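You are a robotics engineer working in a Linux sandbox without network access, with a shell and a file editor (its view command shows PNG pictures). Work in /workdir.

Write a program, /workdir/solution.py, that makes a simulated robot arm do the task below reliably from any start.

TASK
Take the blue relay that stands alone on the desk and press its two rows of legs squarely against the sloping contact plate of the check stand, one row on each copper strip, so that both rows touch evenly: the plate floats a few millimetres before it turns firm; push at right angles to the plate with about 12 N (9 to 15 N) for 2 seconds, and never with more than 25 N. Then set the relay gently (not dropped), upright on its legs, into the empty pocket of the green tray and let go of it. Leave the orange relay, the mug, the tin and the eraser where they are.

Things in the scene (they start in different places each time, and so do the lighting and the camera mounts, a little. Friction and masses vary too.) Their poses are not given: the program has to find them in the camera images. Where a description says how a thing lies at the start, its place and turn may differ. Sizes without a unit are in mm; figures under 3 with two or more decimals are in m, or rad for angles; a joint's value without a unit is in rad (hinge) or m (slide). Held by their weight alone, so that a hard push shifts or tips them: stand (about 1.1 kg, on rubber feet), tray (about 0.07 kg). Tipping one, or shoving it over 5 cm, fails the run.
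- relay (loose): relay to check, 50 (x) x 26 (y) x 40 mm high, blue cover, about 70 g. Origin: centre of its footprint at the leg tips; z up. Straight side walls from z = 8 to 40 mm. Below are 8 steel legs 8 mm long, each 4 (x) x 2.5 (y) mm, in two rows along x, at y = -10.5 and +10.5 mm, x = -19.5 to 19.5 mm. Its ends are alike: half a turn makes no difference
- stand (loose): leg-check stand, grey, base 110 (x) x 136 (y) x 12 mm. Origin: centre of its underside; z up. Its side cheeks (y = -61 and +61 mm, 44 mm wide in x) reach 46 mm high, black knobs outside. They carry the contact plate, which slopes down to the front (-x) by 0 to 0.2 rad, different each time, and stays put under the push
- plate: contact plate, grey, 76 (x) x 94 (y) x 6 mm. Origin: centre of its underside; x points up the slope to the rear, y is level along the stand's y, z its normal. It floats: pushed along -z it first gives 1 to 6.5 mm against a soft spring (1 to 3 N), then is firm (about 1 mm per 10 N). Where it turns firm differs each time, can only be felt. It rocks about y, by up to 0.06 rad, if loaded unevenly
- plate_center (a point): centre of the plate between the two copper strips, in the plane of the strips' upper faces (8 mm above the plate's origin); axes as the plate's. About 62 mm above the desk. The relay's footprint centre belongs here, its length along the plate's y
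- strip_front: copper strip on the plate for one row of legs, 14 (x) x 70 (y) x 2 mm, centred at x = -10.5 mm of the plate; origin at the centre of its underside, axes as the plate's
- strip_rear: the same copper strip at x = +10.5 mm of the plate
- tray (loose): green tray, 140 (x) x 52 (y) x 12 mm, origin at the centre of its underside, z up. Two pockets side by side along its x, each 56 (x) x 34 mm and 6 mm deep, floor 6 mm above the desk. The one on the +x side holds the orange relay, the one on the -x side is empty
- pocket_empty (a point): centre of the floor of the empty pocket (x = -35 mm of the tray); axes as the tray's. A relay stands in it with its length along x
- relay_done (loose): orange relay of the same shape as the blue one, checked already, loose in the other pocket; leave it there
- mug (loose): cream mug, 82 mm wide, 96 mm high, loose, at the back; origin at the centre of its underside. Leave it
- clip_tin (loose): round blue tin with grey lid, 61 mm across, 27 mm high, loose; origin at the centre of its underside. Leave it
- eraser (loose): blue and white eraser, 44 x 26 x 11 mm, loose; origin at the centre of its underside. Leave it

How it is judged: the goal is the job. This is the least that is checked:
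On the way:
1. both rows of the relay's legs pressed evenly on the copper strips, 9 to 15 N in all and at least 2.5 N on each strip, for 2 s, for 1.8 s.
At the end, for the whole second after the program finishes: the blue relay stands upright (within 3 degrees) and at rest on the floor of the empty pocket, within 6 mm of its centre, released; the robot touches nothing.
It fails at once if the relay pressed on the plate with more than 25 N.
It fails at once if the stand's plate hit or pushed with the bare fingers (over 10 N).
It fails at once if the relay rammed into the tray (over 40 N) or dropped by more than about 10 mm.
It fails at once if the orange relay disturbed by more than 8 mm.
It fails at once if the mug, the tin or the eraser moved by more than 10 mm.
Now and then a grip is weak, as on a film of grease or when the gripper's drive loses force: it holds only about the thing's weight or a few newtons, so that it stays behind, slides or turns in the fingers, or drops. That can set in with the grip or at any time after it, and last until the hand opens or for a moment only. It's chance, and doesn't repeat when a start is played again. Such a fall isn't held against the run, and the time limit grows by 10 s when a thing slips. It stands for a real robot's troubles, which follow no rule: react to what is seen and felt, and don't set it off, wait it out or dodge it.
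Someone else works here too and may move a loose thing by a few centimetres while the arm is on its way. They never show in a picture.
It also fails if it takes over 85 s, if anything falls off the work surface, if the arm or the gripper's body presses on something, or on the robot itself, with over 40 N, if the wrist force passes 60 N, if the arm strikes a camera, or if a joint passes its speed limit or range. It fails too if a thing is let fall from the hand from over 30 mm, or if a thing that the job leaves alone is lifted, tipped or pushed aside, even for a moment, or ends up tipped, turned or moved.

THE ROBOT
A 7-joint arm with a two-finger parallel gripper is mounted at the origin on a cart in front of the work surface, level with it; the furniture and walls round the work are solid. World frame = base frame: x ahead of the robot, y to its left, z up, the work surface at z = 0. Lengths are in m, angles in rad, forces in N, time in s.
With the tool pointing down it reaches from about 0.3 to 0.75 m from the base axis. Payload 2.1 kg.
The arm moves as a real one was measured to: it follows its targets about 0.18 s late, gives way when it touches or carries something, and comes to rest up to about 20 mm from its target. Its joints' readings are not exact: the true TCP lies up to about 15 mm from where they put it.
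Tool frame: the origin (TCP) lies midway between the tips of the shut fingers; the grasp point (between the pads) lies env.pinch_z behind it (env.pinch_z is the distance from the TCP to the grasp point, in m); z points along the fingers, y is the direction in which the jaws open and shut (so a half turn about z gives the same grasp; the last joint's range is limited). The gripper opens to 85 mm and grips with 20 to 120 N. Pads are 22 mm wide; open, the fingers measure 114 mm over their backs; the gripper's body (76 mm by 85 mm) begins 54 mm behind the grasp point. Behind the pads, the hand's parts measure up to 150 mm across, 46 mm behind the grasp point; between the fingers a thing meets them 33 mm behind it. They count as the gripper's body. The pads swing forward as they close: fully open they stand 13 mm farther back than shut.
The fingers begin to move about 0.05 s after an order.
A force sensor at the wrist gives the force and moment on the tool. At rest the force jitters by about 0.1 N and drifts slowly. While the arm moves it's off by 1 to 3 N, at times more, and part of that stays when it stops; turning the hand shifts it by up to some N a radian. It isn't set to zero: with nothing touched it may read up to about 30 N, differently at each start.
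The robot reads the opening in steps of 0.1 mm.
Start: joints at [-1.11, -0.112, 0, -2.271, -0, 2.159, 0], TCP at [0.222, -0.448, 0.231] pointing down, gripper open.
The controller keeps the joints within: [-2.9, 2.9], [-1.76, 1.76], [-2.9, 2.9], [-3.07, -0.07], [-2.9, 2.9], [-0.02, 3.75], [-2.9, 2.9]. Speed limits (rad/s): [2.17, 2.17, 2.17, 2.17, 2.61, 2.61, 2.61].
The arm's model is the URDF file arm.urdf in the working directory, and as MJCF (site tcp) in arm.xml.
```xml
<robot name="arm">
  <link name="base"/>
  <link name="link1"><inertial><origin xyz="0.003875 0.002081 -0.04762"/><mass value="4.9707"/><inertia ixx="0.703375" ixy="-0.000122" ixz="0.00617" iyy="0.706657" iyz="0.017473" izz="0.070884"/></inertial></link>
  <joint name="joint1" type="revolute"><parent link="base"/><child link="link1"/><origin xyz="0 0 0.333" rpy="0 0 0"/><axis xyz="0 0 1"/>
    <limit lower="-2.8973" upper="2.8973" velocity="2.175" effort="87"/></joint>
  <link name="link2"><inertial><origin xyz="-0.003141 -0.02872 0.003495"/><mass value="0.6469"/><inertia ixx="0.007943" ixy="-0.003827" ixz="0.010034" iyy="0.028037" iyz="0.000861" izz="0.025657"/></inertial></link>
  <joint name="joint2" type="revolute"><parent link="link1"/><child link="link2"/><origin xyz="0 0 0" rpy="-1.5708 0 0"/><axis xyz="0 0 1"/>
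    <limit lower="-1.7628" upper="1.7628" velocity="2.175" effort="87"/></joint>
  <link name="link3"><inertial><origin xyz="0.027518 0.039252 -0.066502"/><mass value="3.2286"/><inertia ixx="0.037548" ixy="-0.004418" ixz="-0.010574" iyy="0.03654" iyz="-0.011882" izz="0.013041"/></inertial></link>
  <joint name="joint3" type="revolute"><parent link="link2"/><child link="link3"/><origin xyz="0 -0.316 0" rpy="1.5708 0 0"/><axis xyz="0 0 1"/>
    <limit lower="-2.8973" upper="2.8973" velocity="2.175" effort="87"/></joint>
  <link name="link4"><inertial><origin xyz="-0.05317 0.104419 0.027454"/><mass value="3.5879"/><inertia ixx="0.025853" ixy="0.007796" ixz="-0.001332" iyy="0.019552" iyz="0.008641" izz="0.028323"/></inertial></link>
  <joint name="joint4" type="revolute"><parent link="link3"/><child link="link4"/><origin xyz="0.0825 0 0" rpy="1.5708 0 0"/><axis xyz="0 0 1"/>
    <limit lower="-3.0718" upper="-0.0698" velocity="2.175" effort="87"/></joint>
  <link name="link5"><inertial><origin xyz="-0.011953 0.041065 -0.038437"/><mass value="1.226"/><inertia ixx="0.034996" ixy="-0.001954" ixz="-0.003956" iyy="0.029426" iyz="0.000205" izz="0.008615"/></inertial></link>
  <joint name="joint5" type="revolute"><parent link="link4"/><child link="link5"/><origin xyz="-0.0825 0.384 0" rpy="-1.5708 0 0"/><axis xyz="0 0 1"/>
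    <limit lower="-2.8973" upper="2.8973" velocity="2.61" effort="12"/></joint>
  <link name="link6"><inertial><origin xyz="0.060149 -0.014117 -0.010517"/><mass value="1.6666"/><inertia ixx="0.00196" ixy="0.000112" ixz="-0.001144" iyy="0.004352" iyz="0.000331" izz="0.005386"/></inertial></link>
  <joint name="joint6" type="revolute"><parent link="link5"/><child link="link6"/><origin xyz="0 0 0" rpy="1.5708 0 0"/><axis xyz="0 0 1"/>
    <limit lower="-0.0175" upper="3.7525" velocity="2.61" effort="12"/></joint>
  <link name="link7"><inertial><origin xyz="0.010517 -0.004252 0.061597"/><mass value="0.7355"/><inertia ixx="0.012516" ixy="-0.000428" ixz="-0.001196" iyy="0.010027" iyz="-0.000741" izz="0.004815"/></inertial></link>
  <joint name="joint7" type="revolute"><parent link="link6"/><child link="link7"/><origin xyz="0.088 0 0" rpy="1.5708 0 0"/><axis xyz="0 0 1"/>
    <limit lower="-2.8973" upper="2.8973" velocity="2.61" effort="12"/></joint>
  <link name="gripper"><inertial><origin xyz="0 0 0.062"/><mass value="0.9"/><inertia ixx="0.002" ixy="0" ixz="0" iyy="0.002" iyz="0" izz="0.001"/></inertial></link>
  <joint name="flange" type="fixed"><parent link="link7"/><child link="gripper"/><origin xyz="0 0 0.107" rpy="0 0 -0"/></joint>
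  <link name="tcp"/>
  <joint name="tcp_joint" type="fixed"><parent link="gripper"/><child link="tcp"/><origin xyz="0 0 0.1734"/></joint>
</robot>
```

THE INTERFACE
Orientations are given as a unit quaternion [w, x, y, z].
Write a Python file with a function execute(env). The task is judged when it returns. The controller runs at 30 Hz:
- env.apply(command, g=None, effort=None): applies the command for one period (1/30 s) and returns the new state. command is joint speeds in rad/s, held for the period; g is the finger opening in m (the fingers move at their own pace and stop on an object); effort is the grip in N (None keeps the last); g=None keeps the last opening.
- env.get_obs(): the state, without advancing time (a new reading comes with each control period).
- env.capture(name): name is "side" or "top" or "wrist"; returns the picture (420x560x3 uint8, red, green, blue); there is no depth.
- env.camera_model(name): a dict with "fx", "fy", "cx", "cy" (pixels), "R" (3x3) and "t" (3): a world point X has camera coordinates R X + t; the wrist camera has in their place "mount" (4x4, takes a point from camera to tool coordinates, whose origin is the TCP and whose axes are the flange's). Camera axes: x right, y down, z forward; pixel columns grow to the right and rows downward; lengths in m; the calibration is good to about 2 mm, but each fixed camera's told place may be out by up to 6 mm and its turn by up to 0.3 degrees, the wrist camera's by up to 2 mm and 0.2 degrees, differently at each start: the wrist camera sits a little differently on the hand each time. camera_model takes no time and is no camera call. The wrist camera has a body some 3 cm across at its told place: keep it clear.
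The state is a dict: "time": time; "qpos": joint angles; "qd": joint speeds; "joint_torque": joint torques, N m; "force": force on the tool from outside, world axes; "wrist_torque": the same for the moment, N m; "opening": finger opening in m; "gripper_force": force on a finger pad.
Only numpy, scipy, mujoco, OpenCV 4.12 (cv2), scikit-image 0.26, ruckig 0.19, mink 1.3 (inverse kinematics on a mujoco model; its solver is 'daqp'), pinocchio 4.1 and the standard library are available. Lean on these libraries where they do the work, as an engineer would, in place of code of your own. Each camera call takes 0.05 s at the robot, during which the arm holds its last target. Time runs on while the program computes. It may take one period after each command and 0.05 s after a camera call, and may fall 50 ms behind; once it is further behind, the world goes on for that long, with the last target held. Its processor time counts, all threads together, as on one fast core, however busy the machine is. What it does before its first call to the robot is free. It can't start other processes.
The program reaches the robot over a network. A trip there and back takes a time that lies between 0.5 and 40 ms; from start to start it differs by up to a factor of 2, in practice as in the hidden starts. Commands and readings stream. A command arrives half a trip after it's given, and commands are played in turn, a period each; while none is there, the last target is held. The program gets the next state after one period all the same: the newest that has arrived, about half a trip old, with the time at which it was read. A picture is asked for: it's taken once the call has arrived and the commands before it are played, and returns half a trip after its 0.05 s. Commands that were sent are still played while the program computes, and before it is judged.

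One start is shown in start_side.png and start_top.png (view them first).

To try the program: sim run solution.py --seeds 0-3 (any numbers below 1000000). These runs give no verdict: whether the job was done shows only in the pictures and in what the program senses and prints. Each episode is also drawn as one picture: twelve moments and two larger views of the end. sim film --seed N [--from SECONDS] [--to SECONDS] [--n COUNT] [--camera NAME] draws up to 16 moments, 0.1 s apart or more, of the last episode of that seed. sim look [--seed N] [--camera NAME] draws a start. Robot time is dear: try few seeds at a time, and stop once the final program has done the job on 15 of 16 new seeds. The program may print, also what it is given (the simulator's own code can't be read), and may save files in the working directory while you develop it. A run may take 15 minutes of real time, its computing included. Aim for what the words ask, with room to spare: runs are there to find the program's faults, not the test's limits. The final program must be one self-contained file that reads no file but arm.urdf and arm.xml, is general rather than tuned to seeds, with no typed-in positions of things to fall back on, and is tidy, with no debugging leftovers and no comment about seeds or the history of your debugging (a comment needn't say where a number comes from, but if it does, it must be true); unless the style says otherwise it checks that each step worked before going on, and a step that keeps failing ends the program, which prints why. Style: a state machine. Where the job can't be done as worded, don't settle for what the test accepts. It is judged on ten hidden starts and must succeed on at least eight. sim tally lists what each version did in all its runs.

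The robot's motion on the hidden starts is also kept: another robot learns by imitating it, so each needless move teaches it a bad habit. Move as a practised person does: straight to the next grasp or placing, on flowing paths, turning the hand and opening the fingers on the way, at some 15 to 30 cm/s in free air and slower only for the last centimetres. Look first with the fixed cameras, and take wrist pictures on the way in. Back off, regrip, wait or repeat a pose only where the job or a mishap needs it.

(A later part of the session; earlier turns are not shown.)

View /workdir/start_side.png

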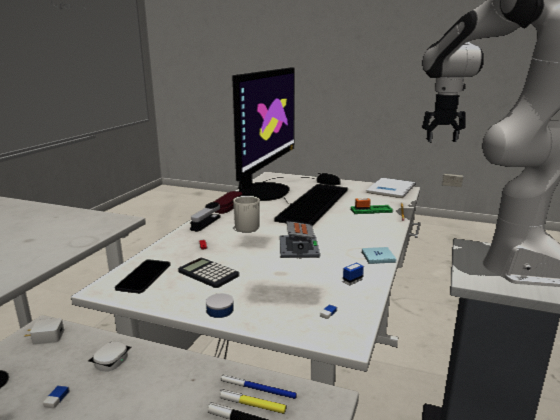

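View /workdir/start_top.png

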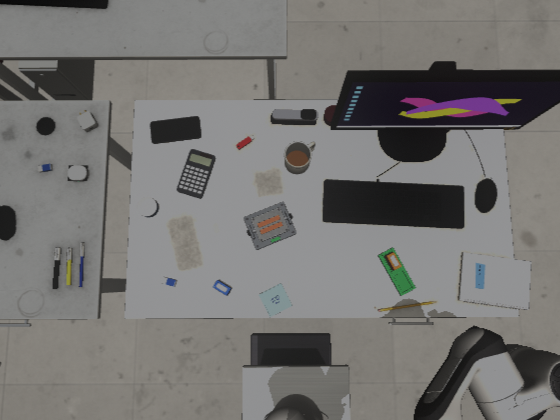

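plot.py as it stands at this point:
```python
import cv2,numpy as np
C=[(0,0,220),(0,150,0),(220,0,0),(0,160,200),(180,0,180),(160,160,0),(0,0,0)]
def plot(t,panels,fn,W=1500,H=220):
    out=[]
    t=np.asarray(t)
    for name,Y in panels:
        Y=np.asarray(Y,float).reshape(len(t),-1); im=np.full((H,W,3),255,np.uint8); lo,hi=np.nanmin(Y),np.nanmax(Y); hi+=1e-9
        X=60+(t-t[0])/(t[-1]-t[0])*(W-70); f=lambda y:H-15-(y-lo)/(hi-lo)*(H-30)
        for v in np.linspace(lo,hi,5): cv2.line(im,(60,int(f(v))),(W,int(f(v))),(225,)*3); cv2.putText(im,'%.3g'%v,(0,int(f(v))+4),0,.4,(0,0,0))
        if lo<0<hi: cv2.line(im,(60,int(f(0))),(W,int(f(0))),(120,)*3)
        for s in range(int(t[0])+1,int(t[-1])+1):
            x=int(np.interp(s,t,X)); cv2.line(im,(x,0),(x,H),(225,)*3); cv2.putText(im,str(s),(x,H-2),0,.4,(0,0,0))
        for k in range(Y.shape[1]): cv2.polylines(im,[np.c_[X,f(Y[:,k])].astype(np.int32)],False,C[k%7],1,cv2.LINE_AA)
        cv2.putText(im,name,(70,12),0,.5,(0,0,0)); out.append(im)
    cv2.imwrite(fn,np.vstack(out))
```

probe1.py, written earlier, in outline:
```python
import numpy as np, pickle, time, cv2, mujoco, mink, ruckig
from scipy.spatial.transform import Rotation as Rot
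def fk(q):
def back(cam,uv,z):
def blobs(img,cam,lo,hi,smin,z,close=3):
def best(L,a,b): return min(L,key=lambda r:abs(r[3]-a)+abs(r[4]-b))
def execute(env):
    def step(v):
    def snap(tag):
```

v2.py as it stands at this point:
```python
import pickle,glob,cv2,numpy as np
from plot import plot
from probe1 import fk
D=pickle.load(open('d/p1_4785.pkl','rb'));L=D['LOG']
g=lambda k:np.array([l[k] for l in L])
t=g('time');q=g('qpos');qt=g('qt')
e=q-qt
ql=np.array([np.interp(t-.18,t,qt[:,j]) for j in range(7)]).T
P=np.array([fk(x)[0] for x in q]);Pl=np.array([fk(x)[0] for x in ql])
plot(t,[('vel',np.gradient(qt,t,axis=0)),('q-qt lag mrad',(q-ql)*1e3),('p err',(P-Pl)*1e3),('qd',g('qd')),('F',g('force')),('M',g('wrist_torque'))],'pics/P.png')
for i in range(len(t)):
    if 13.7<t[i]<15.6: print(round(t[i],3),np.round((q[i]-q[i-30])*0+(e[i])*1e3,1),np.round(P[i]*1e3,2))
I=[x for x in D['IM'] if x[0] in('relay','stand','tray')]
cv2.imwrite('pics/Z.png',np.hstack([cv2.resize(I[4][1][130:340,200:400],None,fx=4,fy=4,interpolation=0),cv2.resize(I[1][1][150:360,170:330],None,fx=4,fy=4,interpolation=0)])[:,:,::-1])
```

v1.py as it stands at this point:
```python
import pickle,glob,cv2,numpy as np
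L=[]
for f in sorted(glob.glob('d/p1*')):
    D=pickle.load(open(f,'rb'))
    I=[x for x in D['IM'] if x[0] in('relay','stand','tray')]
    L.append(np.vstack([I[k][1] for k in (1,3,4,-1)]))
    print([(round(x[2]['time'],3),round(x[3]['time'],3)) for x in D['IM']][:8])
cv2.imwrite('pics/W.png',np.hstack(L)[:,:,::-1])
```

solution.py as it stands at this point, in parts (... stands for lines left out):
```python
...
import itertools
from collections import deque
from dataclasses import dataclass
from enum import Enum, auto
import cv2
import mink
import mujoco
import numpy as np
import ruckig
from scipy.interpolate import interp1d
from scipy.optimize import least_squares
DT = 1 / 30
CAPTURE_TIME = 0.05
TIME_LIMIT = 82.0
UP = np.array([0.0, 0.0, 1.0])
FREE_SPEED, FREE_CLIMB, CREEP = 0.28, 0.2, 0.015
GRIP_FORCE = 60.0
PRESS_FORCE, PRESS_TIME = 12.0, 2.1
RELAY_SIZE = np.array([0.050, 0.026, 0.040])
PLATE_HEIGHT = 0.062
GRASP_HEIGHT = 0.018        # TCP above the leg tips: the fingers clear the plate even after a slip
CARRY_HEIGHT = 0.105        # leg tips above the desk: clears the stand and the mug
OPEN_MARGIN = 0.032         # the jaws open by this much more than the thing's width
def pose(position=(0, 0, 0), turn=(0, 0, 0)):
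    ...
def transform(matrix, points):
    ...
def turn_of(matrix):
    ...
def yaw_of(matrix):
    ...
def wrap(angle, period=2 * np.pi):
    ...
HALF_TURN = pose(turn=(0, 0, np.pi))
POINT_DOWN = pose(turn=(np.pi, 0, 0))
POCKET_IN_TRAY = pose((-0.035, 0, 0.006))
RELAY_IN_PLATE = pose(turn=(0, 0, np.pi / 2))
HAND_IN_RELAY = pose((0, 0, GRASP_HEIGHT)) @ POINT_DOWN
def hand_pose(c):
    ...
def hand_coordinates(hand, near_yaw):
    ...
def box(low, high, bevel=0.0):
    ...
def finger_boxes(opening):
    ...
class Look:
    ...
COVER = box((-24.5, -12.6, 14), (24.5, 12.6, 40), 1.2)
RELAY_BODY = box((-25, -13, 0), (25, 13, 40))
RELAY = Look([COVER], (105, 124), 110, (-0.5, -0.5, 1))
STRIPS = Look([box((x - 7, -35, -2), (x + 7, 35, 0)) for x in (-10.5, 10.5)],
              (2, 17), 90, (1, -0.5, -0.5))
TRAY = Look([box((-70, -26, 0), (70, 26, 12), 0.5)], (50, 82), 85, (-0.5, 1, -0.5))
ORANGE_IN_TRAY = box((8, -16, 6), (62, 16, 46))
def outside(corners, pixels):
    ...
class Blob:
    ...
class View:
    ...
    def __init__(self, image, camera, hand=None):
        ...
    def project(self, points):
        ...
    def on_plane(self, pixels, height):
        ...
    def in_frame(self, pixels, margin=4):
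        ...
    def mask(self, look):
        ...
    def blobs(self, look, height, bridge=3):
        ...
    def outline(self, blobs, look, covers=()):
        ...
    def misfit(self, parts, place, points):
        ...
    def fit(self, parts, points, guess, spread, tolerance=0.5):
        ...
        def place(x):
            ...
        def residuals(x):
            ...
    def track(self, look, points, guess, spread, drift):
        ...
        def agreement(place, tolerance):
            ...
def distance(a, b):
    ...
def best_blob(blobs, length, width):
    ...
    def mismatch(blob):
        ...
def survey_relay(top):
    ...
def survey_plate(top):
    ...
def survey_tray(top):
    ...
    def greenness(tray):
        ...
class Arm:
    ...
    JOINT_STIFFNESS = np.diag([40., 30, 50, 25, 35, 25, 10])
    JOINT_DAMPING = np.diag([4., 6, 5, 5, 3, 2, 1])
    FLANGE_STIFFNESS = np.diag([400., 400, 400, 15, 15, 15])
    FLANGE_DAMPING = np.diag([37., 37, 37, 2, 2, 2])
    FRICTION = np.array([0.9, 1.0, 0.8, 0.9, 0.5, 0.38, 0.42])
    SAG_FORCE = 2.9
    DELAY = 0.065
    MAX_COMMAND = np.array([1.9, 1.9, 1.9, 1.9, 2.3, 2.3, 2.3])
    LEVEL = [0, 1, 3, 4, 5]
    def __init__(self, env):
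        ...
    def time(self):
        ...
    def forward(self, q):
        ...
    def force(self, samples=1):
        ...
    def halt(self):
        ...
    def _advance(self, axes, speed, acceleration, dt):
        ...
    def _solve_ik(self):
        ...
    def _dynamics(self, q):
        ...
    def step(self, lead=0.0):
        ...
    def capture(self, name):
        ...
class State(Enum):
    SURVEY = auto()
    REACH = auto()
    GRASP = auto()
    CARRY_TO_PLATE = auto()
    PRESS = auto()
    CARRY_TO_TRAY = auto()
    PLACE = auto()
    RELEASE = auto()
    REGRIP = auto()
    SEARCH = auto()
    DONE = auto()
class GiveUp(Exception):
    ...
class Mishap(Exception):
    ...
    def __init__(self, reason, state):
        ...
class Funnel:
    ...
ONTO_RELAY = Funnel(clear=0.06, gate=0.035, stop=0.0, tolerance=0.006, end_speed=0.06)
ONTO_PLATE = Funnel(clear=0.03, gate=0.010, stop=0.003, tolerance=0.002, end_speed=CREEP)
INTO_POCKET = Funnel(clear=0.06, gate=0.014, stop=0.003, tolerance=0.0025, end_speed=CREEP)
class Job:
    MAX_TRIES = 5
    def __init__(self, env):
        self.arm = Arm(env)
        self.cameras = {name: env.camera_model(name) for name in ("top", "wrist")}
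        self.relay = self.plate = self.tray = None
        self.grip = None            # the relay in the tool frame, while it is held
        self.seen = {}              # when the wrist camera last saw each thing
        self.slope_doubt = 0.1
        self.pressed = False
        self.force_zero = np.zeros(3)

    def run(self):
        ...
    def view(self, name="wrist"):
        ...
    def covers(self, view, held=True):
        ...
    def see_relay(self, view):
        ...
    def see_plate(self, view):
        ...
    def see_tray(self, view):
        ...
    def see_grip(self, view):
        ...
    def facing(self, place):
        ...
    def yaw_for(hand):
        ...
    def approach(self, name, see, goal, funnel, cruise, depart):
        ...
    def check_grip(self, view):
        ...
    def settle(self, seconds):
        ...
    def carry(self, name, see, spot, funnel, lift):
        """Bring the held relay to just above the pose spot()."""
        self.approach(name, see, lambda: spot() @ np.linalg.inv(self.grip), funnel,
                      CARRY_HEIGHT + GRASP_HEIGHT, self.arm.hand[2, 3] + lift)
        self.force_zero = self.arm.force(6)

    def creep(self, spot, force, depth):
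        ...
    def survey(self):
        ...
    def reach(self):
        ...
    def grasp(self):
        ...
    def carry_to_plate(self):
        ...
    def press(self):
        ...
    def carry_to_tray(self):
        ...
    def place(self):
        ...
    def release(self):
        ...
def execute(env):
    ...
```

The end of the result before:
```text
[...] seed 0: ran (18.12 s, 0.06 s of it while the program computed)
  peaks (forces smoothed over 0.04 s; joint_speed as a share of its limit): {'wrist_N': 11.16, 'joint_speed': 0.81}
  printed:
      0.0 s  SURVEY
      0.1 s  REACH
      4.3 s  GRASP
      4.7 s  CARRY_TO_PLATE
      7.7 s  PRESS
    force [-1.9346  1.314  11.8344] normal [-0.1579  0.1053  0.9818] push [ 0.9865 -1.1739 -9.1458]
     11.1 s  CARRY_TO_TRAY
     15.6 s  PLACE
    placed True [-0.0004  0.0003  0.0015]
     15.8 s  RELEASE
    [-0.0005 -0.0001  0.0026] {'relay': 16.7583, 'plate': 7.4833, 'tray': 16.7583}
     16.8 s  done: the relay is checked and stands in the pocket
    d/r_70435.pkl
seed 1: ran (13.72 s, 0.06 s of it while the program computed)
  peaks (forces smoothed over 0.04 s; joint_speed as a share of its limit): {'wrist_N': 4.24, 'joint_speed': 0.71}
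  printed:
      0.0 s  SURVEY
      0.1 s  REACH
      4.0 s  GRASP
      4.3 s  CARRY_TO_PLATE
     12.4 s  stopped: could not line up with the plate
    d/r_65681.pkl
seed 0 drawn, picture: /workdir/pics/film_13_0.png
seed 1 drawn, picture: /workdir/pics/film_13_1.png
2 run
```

```bash
cd /workdir; cat > an.py <<'E'
import pickle,sys,cv2,numpy as np
from solution import *
from plot import plot
from probe1 import fk
np.set_printoptions(precision=1,suppress=True,linewidth=200)
def H(q):
    p,R=fk(q);T=pose(p);T[:3,:3]=R;return T
def six(T): return np.r_[T[:3,3],turn_of(T)]*1e3
if __name__=='__main__':
    D=pickle.load(open(sys.argv[1],'rb'));L=D['LOG'];t0,t1=(float(sys.argv[2]),float(sys.argv[3])) if len(sys.argv)>2 else (0,99)
    S=[l for l in L if t0<=l['time']<=t1];g=lambda k:np.array([l[k] for l in S])
    t=g('time');r=g('ref');h=np.array([hand_coordinates(H(q),x[5]) for q,x in zip(g('qpos'),r)]);e=(h-np.array([np.interp(t-.07,t,x) for x in r.T]).T)*1e3
    plot(t,[('z',h[:,2]),('v',np.gradient(h[:,:3],t,axis=0)),('e',np.clip(e[:,:3],-6,6)),('er',np.clip(e[:,3:],-30,30)),('F',g('force')-g('force_zero')),('qd',g('qd')),('open,gf',np.c_[g('opening')*1e3,g('gripper_force')])],'pics/P.png',H=190)
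    ims=[]
    for n,im,a,b,k in D['IM']:
        if n!='wrist' or not t0<=a['time']<=t1: continue
        s=L[min(k,len(L)-1)];hand=H(a['qpos']+a['qd']*.004);v=View(im,D['cams'][n],hand);im=im.copy()
        rel=s['relay'] if s['grip'] is None else hand@s['grip']
        for T,parts in((rel,[COVER]),(s['plate'],STRIPS.parts),(s['tray'],TRAY.parts)):
            for p in parts: cv2.polylines(im,[(cv2.convexHull(v.project(transform(T,p)).astype(np.float32))*16).astype(np.int32)],True,(255,255,0),1,cv2.LINE_AA,4)
        for p in finger_boxes(a['opening']): cv2.polylines(im,[cv2.convexHull(v.project(transform(hand,p)).astype(np.int32))],True,(255,0,0))
        cv2.putText(im,'%.2f'%a['time'],(5,20),0,.7,(255,0,0),2);ims.append(im)
        last=max(s['seen'],key=s['seen'].get) if s['seen'] else None
        eul=lambda T:hand_coordinates(T@POINT_DOWN,0)*1e3
        print('%5.2f z%3d'%(a['time'],hand[2,3]*1e3),'grip',None if s['grip'] is None else six(s['grip']@POINT_DOWN),[k for k in s['seen'] if abs(s['seen'][k]-b['time'])<.02],eul(s[last]) if last else '')
    ims=[ims[i] for i in np.linspace(0,len(ims)-1,12).round().astype(int)]
    cv2.imwrite('pics/W.png',np.vstack([np.hstack(ims[i:i+3]) for i in range(0,12,3)])[:,:,::-1])
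E
python3 an.py d/r_65681.pkl 0 8; cp pics/W.png pics/W1.png;  python3 an.py d/r_70435.pkl
```

View /workdir/pics/W1.png

View /workdir/pics/W.png

View /workdir/pics/P.png

```text
 2.52 z125 grip None [] 
 2.84 z125 grip None ['relay'] [  584.    178.8    -3.7    -1.     -1.5 -2427.2]
 3.16 z113 grip None ['relay'] [  582.2   179.7    -0.8    -0.7    -1.3 -2426.3]
 3.44 z 58 grip None ['relay'] [  582.6   181.9     3.5    -1.     -1.8 -2424.2]
 3.73 z 33 grip None ['relay'] [  582.    181.6     3.2    -1.6    -2.5 -2425.2]
 4.35 z 21 grip [ -2.    1.8  17.    0.3 -26.6   2. ] [] [  582.    181.6     3.2    -1.6    -2.5 -2425.2]
 4.67 z 34 grip [ -2.    1.8  16.9   0.6 -27.8   4. ] [] [  582.    181.6     3.2    -1.6    -2.5 -2425.2]
 4.98 z102 grip [ -2.    1.8  16.9   0.8 -28.7   5.5] [] [  582.    181.6     3.2    -1.6    -2.5 -2425.2]
 5.28 z124 grip [ -2.1   1.9  16.8   1.  -29.7   6.9] [] [  582.    181.6     3.2    -1.6    -2.5 -2425.2]
 5.56 z119 grip [ -2.3   1.9  16.7   1.2 -30.6   7. ] [] [  582.    181.6     3.2    -1.6    -2.5 -2425.2]
 5.84 z123 grip [ -2.4   2.   16.6   1.3 -31.4   7.4] [] [  582.    181.6     3.2    -1.6    -2.5 -2425.2]
 6.12 z123 grip [ -2.4   2.   16.7   1.5 -32.3   7.8] [] [  582.    181.6     3.2    -1.6    -2.5 -2425.2]
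 6.42 z122 grip [ -2.5   2.   16.6   1.5 -33.3   7.7] [] [  582.    181.6     3.2    -1.6    -2.5 -2425.2]
 6.73 z122 grip [ -2.5   2.   16.6   1.6 -34.3   7.8] [] [  582.    181.6     3.2    -1.6    -2.5 -2425.2]
 7.02 z122 grip [ -2.6   2.   16.5   1.6 -35.3   7.8] [] [  582.    181.6     3.2    -1.6    -2.5 -2425.2]
 7.31 z122 grip [ -2.6   2.   16.5   1.7 -36.3   7.8] [] [  582.    181.6     3.2    -1.6    -2.5 -2425.2]
 7.59 z122 grip [ -2.6   2.   16.5   1.7 -37.1   7.8] [] [  582.    181.6     3.2    -1.6    -2.5 -2425.2]
 7.88 z122 grip [ -2.6   2.   16.5   1.8 -37.8   8. ] [] [  582.    181.6     3.2    -1.6    -2.5 -2425.2]
 2.92 z125 grip None [] 
 3.24 z124 grip None ['relay'] [  486.3   344.      3.      0.4    -0.5 -1600.8]
 3.56 z113 grip None ['relay'] [  485.4   344.      1.6     0.4    -1.3 -1602.7]
 3.85 z 56 grip None ['relay'] [  484.3   344.3     4.1     0.4    -2.  -1601.4]
 4.17 z 34 grip None ['relay'] [  483.8   344.1     4.      0.5    -1.1 -1603.5]
 4.72 z 22 grip [-0.3 -0.1 18.   0.1 -1.   0.4] [] [  483.8   344.1     4.      0.5    -1.1 -1603.5]
 5.04 z 36 grip [-0.3 -0.1 18.1  0.3 -1.5  0.9] [] [  483.8   344.1     4.      0.5    -1.1 -1603.5]
 5.36 z105 grip [-0.3 -0.1 18.1  0.2 -2.3  0.8] [] [  483.8   344.1     4.      0.5    -1.1 -1603.5]
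 5.64 z123 grip [-0.3 -0.1 18.1  0.2 -3.   1. ] [] [  483.8   344.1     4.      0.5    -1.1 -1603.5]
 5.93 z119 grip [-0.4 -0.1 17.9  0.4 -3.7  1.6] [] [  483.8   344.1     4.      0.5    -1.1 -1603.5]
 6.22 z123 grip [-0.4 -0.1 18.   0.4 -4.5  1.8] ['plate'] [ 579.3   67.6   66.6 -108.6 -162.1 -571.8]
 6.54 z112 grip [-0.4 -0.1 18.   0.3 -5.4  1.8] ['plate'] [ 579.7   70.4   66.9 -105.5 -157.6 -568.5]
 6.86 z 91 grip [-0.4 -0.1 18.1  0.2 -6.1  1.9] [] [ 579.7   70.4   66.9 -105.5 -157.6 -568.5]
 7.14 z 98 grip [-0.5 -0.  18.1  0.1 -7.   2. ] ['plate'] [ 579.3   71.6   67.4 -106.1 -158.7 -566.1]
 7.43 z 93 grip [-0.5 -0.  18.1 -0.1 -7.7  2. ] ['plate'] [ 579.2   71.6   67.5 -105.9 -158.8 -566.1]
11.08 z 81 grip [-0.5 -0.  18.  -0.2 -8.5  2. ] [] [ 579.2   71.6   67.5 -105.9 -158.8 -566.1]
11.41 z 96 grip [-0.5 -0.  18.  -0.3 -9.5  2.1] [] [ 579.2   71.6   67.5 -105.9 -158.8 -566.1]
11.69 z125 grip [ -0.6  -0.   18.   -0.4 -10.4   2. ] [] [ 579.2   71.6   67.5 -105.9 -158.8 -566.1]
11.97 z121 grip [ -0.6  -0.   18.   -0.4 -11.1   2.2] [] [ 579.2   71.6   67.5 -105.9 -158.8 -566.1]
12.30 z122 grip [ -0.8   0.   17.5  -0.2 -11.6   2.7] [] [ 579.2   71.6   67.5 -105.9 -158.8 -566.1]
12.58 z123 grip [ -0.9   0.   17.6   0.  -11.8   3.1] [] [ 579.2   71.6   67.5 -105.9 -158.8 -566.1]
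12.90 z122 grip [ -0.9  -0.1  17.6   0.3 -11.5   3.6] [] [ 579.2   71.6   67.5 -105.9 -158.8 -566.1]
13.19 z124 grip [ -0.9  -0.1  17.6   0.5 -11.1   4. ] ['tray'] [ 442.2 -326.8    3.7    0.3   -0.1  495.4]
13.47 z120 grip [ -0.9  -0.   17.6   0.6 -11.7   4.1] ['tray'] [ 442.1 -329.7    1.8    0.3   -0.1  509.6]
13.80 z 68 grip [ -0.9  -0.1  17.6   0.6 -12.8   4.5] ['tray'] [ 442.5 -327.1    2.5    0.1   -0.2  504.6]
14.08 z 41 grip [ -1.   -0.1  17.5   0.5 -13.7   4.4] ['tray'] [ 442.  -326.9    2.8   -0.1   -0.3  502.5]
14.40 z 43 grip [ -1.   -0.1  17.5   0.4 -14.6   4.3] ['tray'] [ 442.1 -326.7    2.8   -0.3   -0.3  504.9]
14.69 z 40 grip [ -1.1  -0.1  17.4   0.3 -15.6   4.3] ['tray'] [ 442.  -326.7    2.8   -0.5   -0.4  504.7]
14.97 z 37 grip [ -1.1  -0.1  17.4   0.2 -16.5   4.3] ['tray'] [ 442.1 -326.6    2.8   -0.8   -0.5  504.3]
15.29 z 33 grip [ -1.1  -0.1  17.4   0.1 -17.4   4.2] ['tray'] [ 442.  -326.6    2.8   -1.    -0.6  503.8]
15.58 z 31 grip [ -1.1  -0.1  17.4   0.  -18.3   4.2] ['tray'] [ 442.  -326.5    2.8   -1.2   -0.6  503.8]
16.70 z110 grip None [] [ 442.  -326.5    2.8   -1.2   -0.6  503.8]
```

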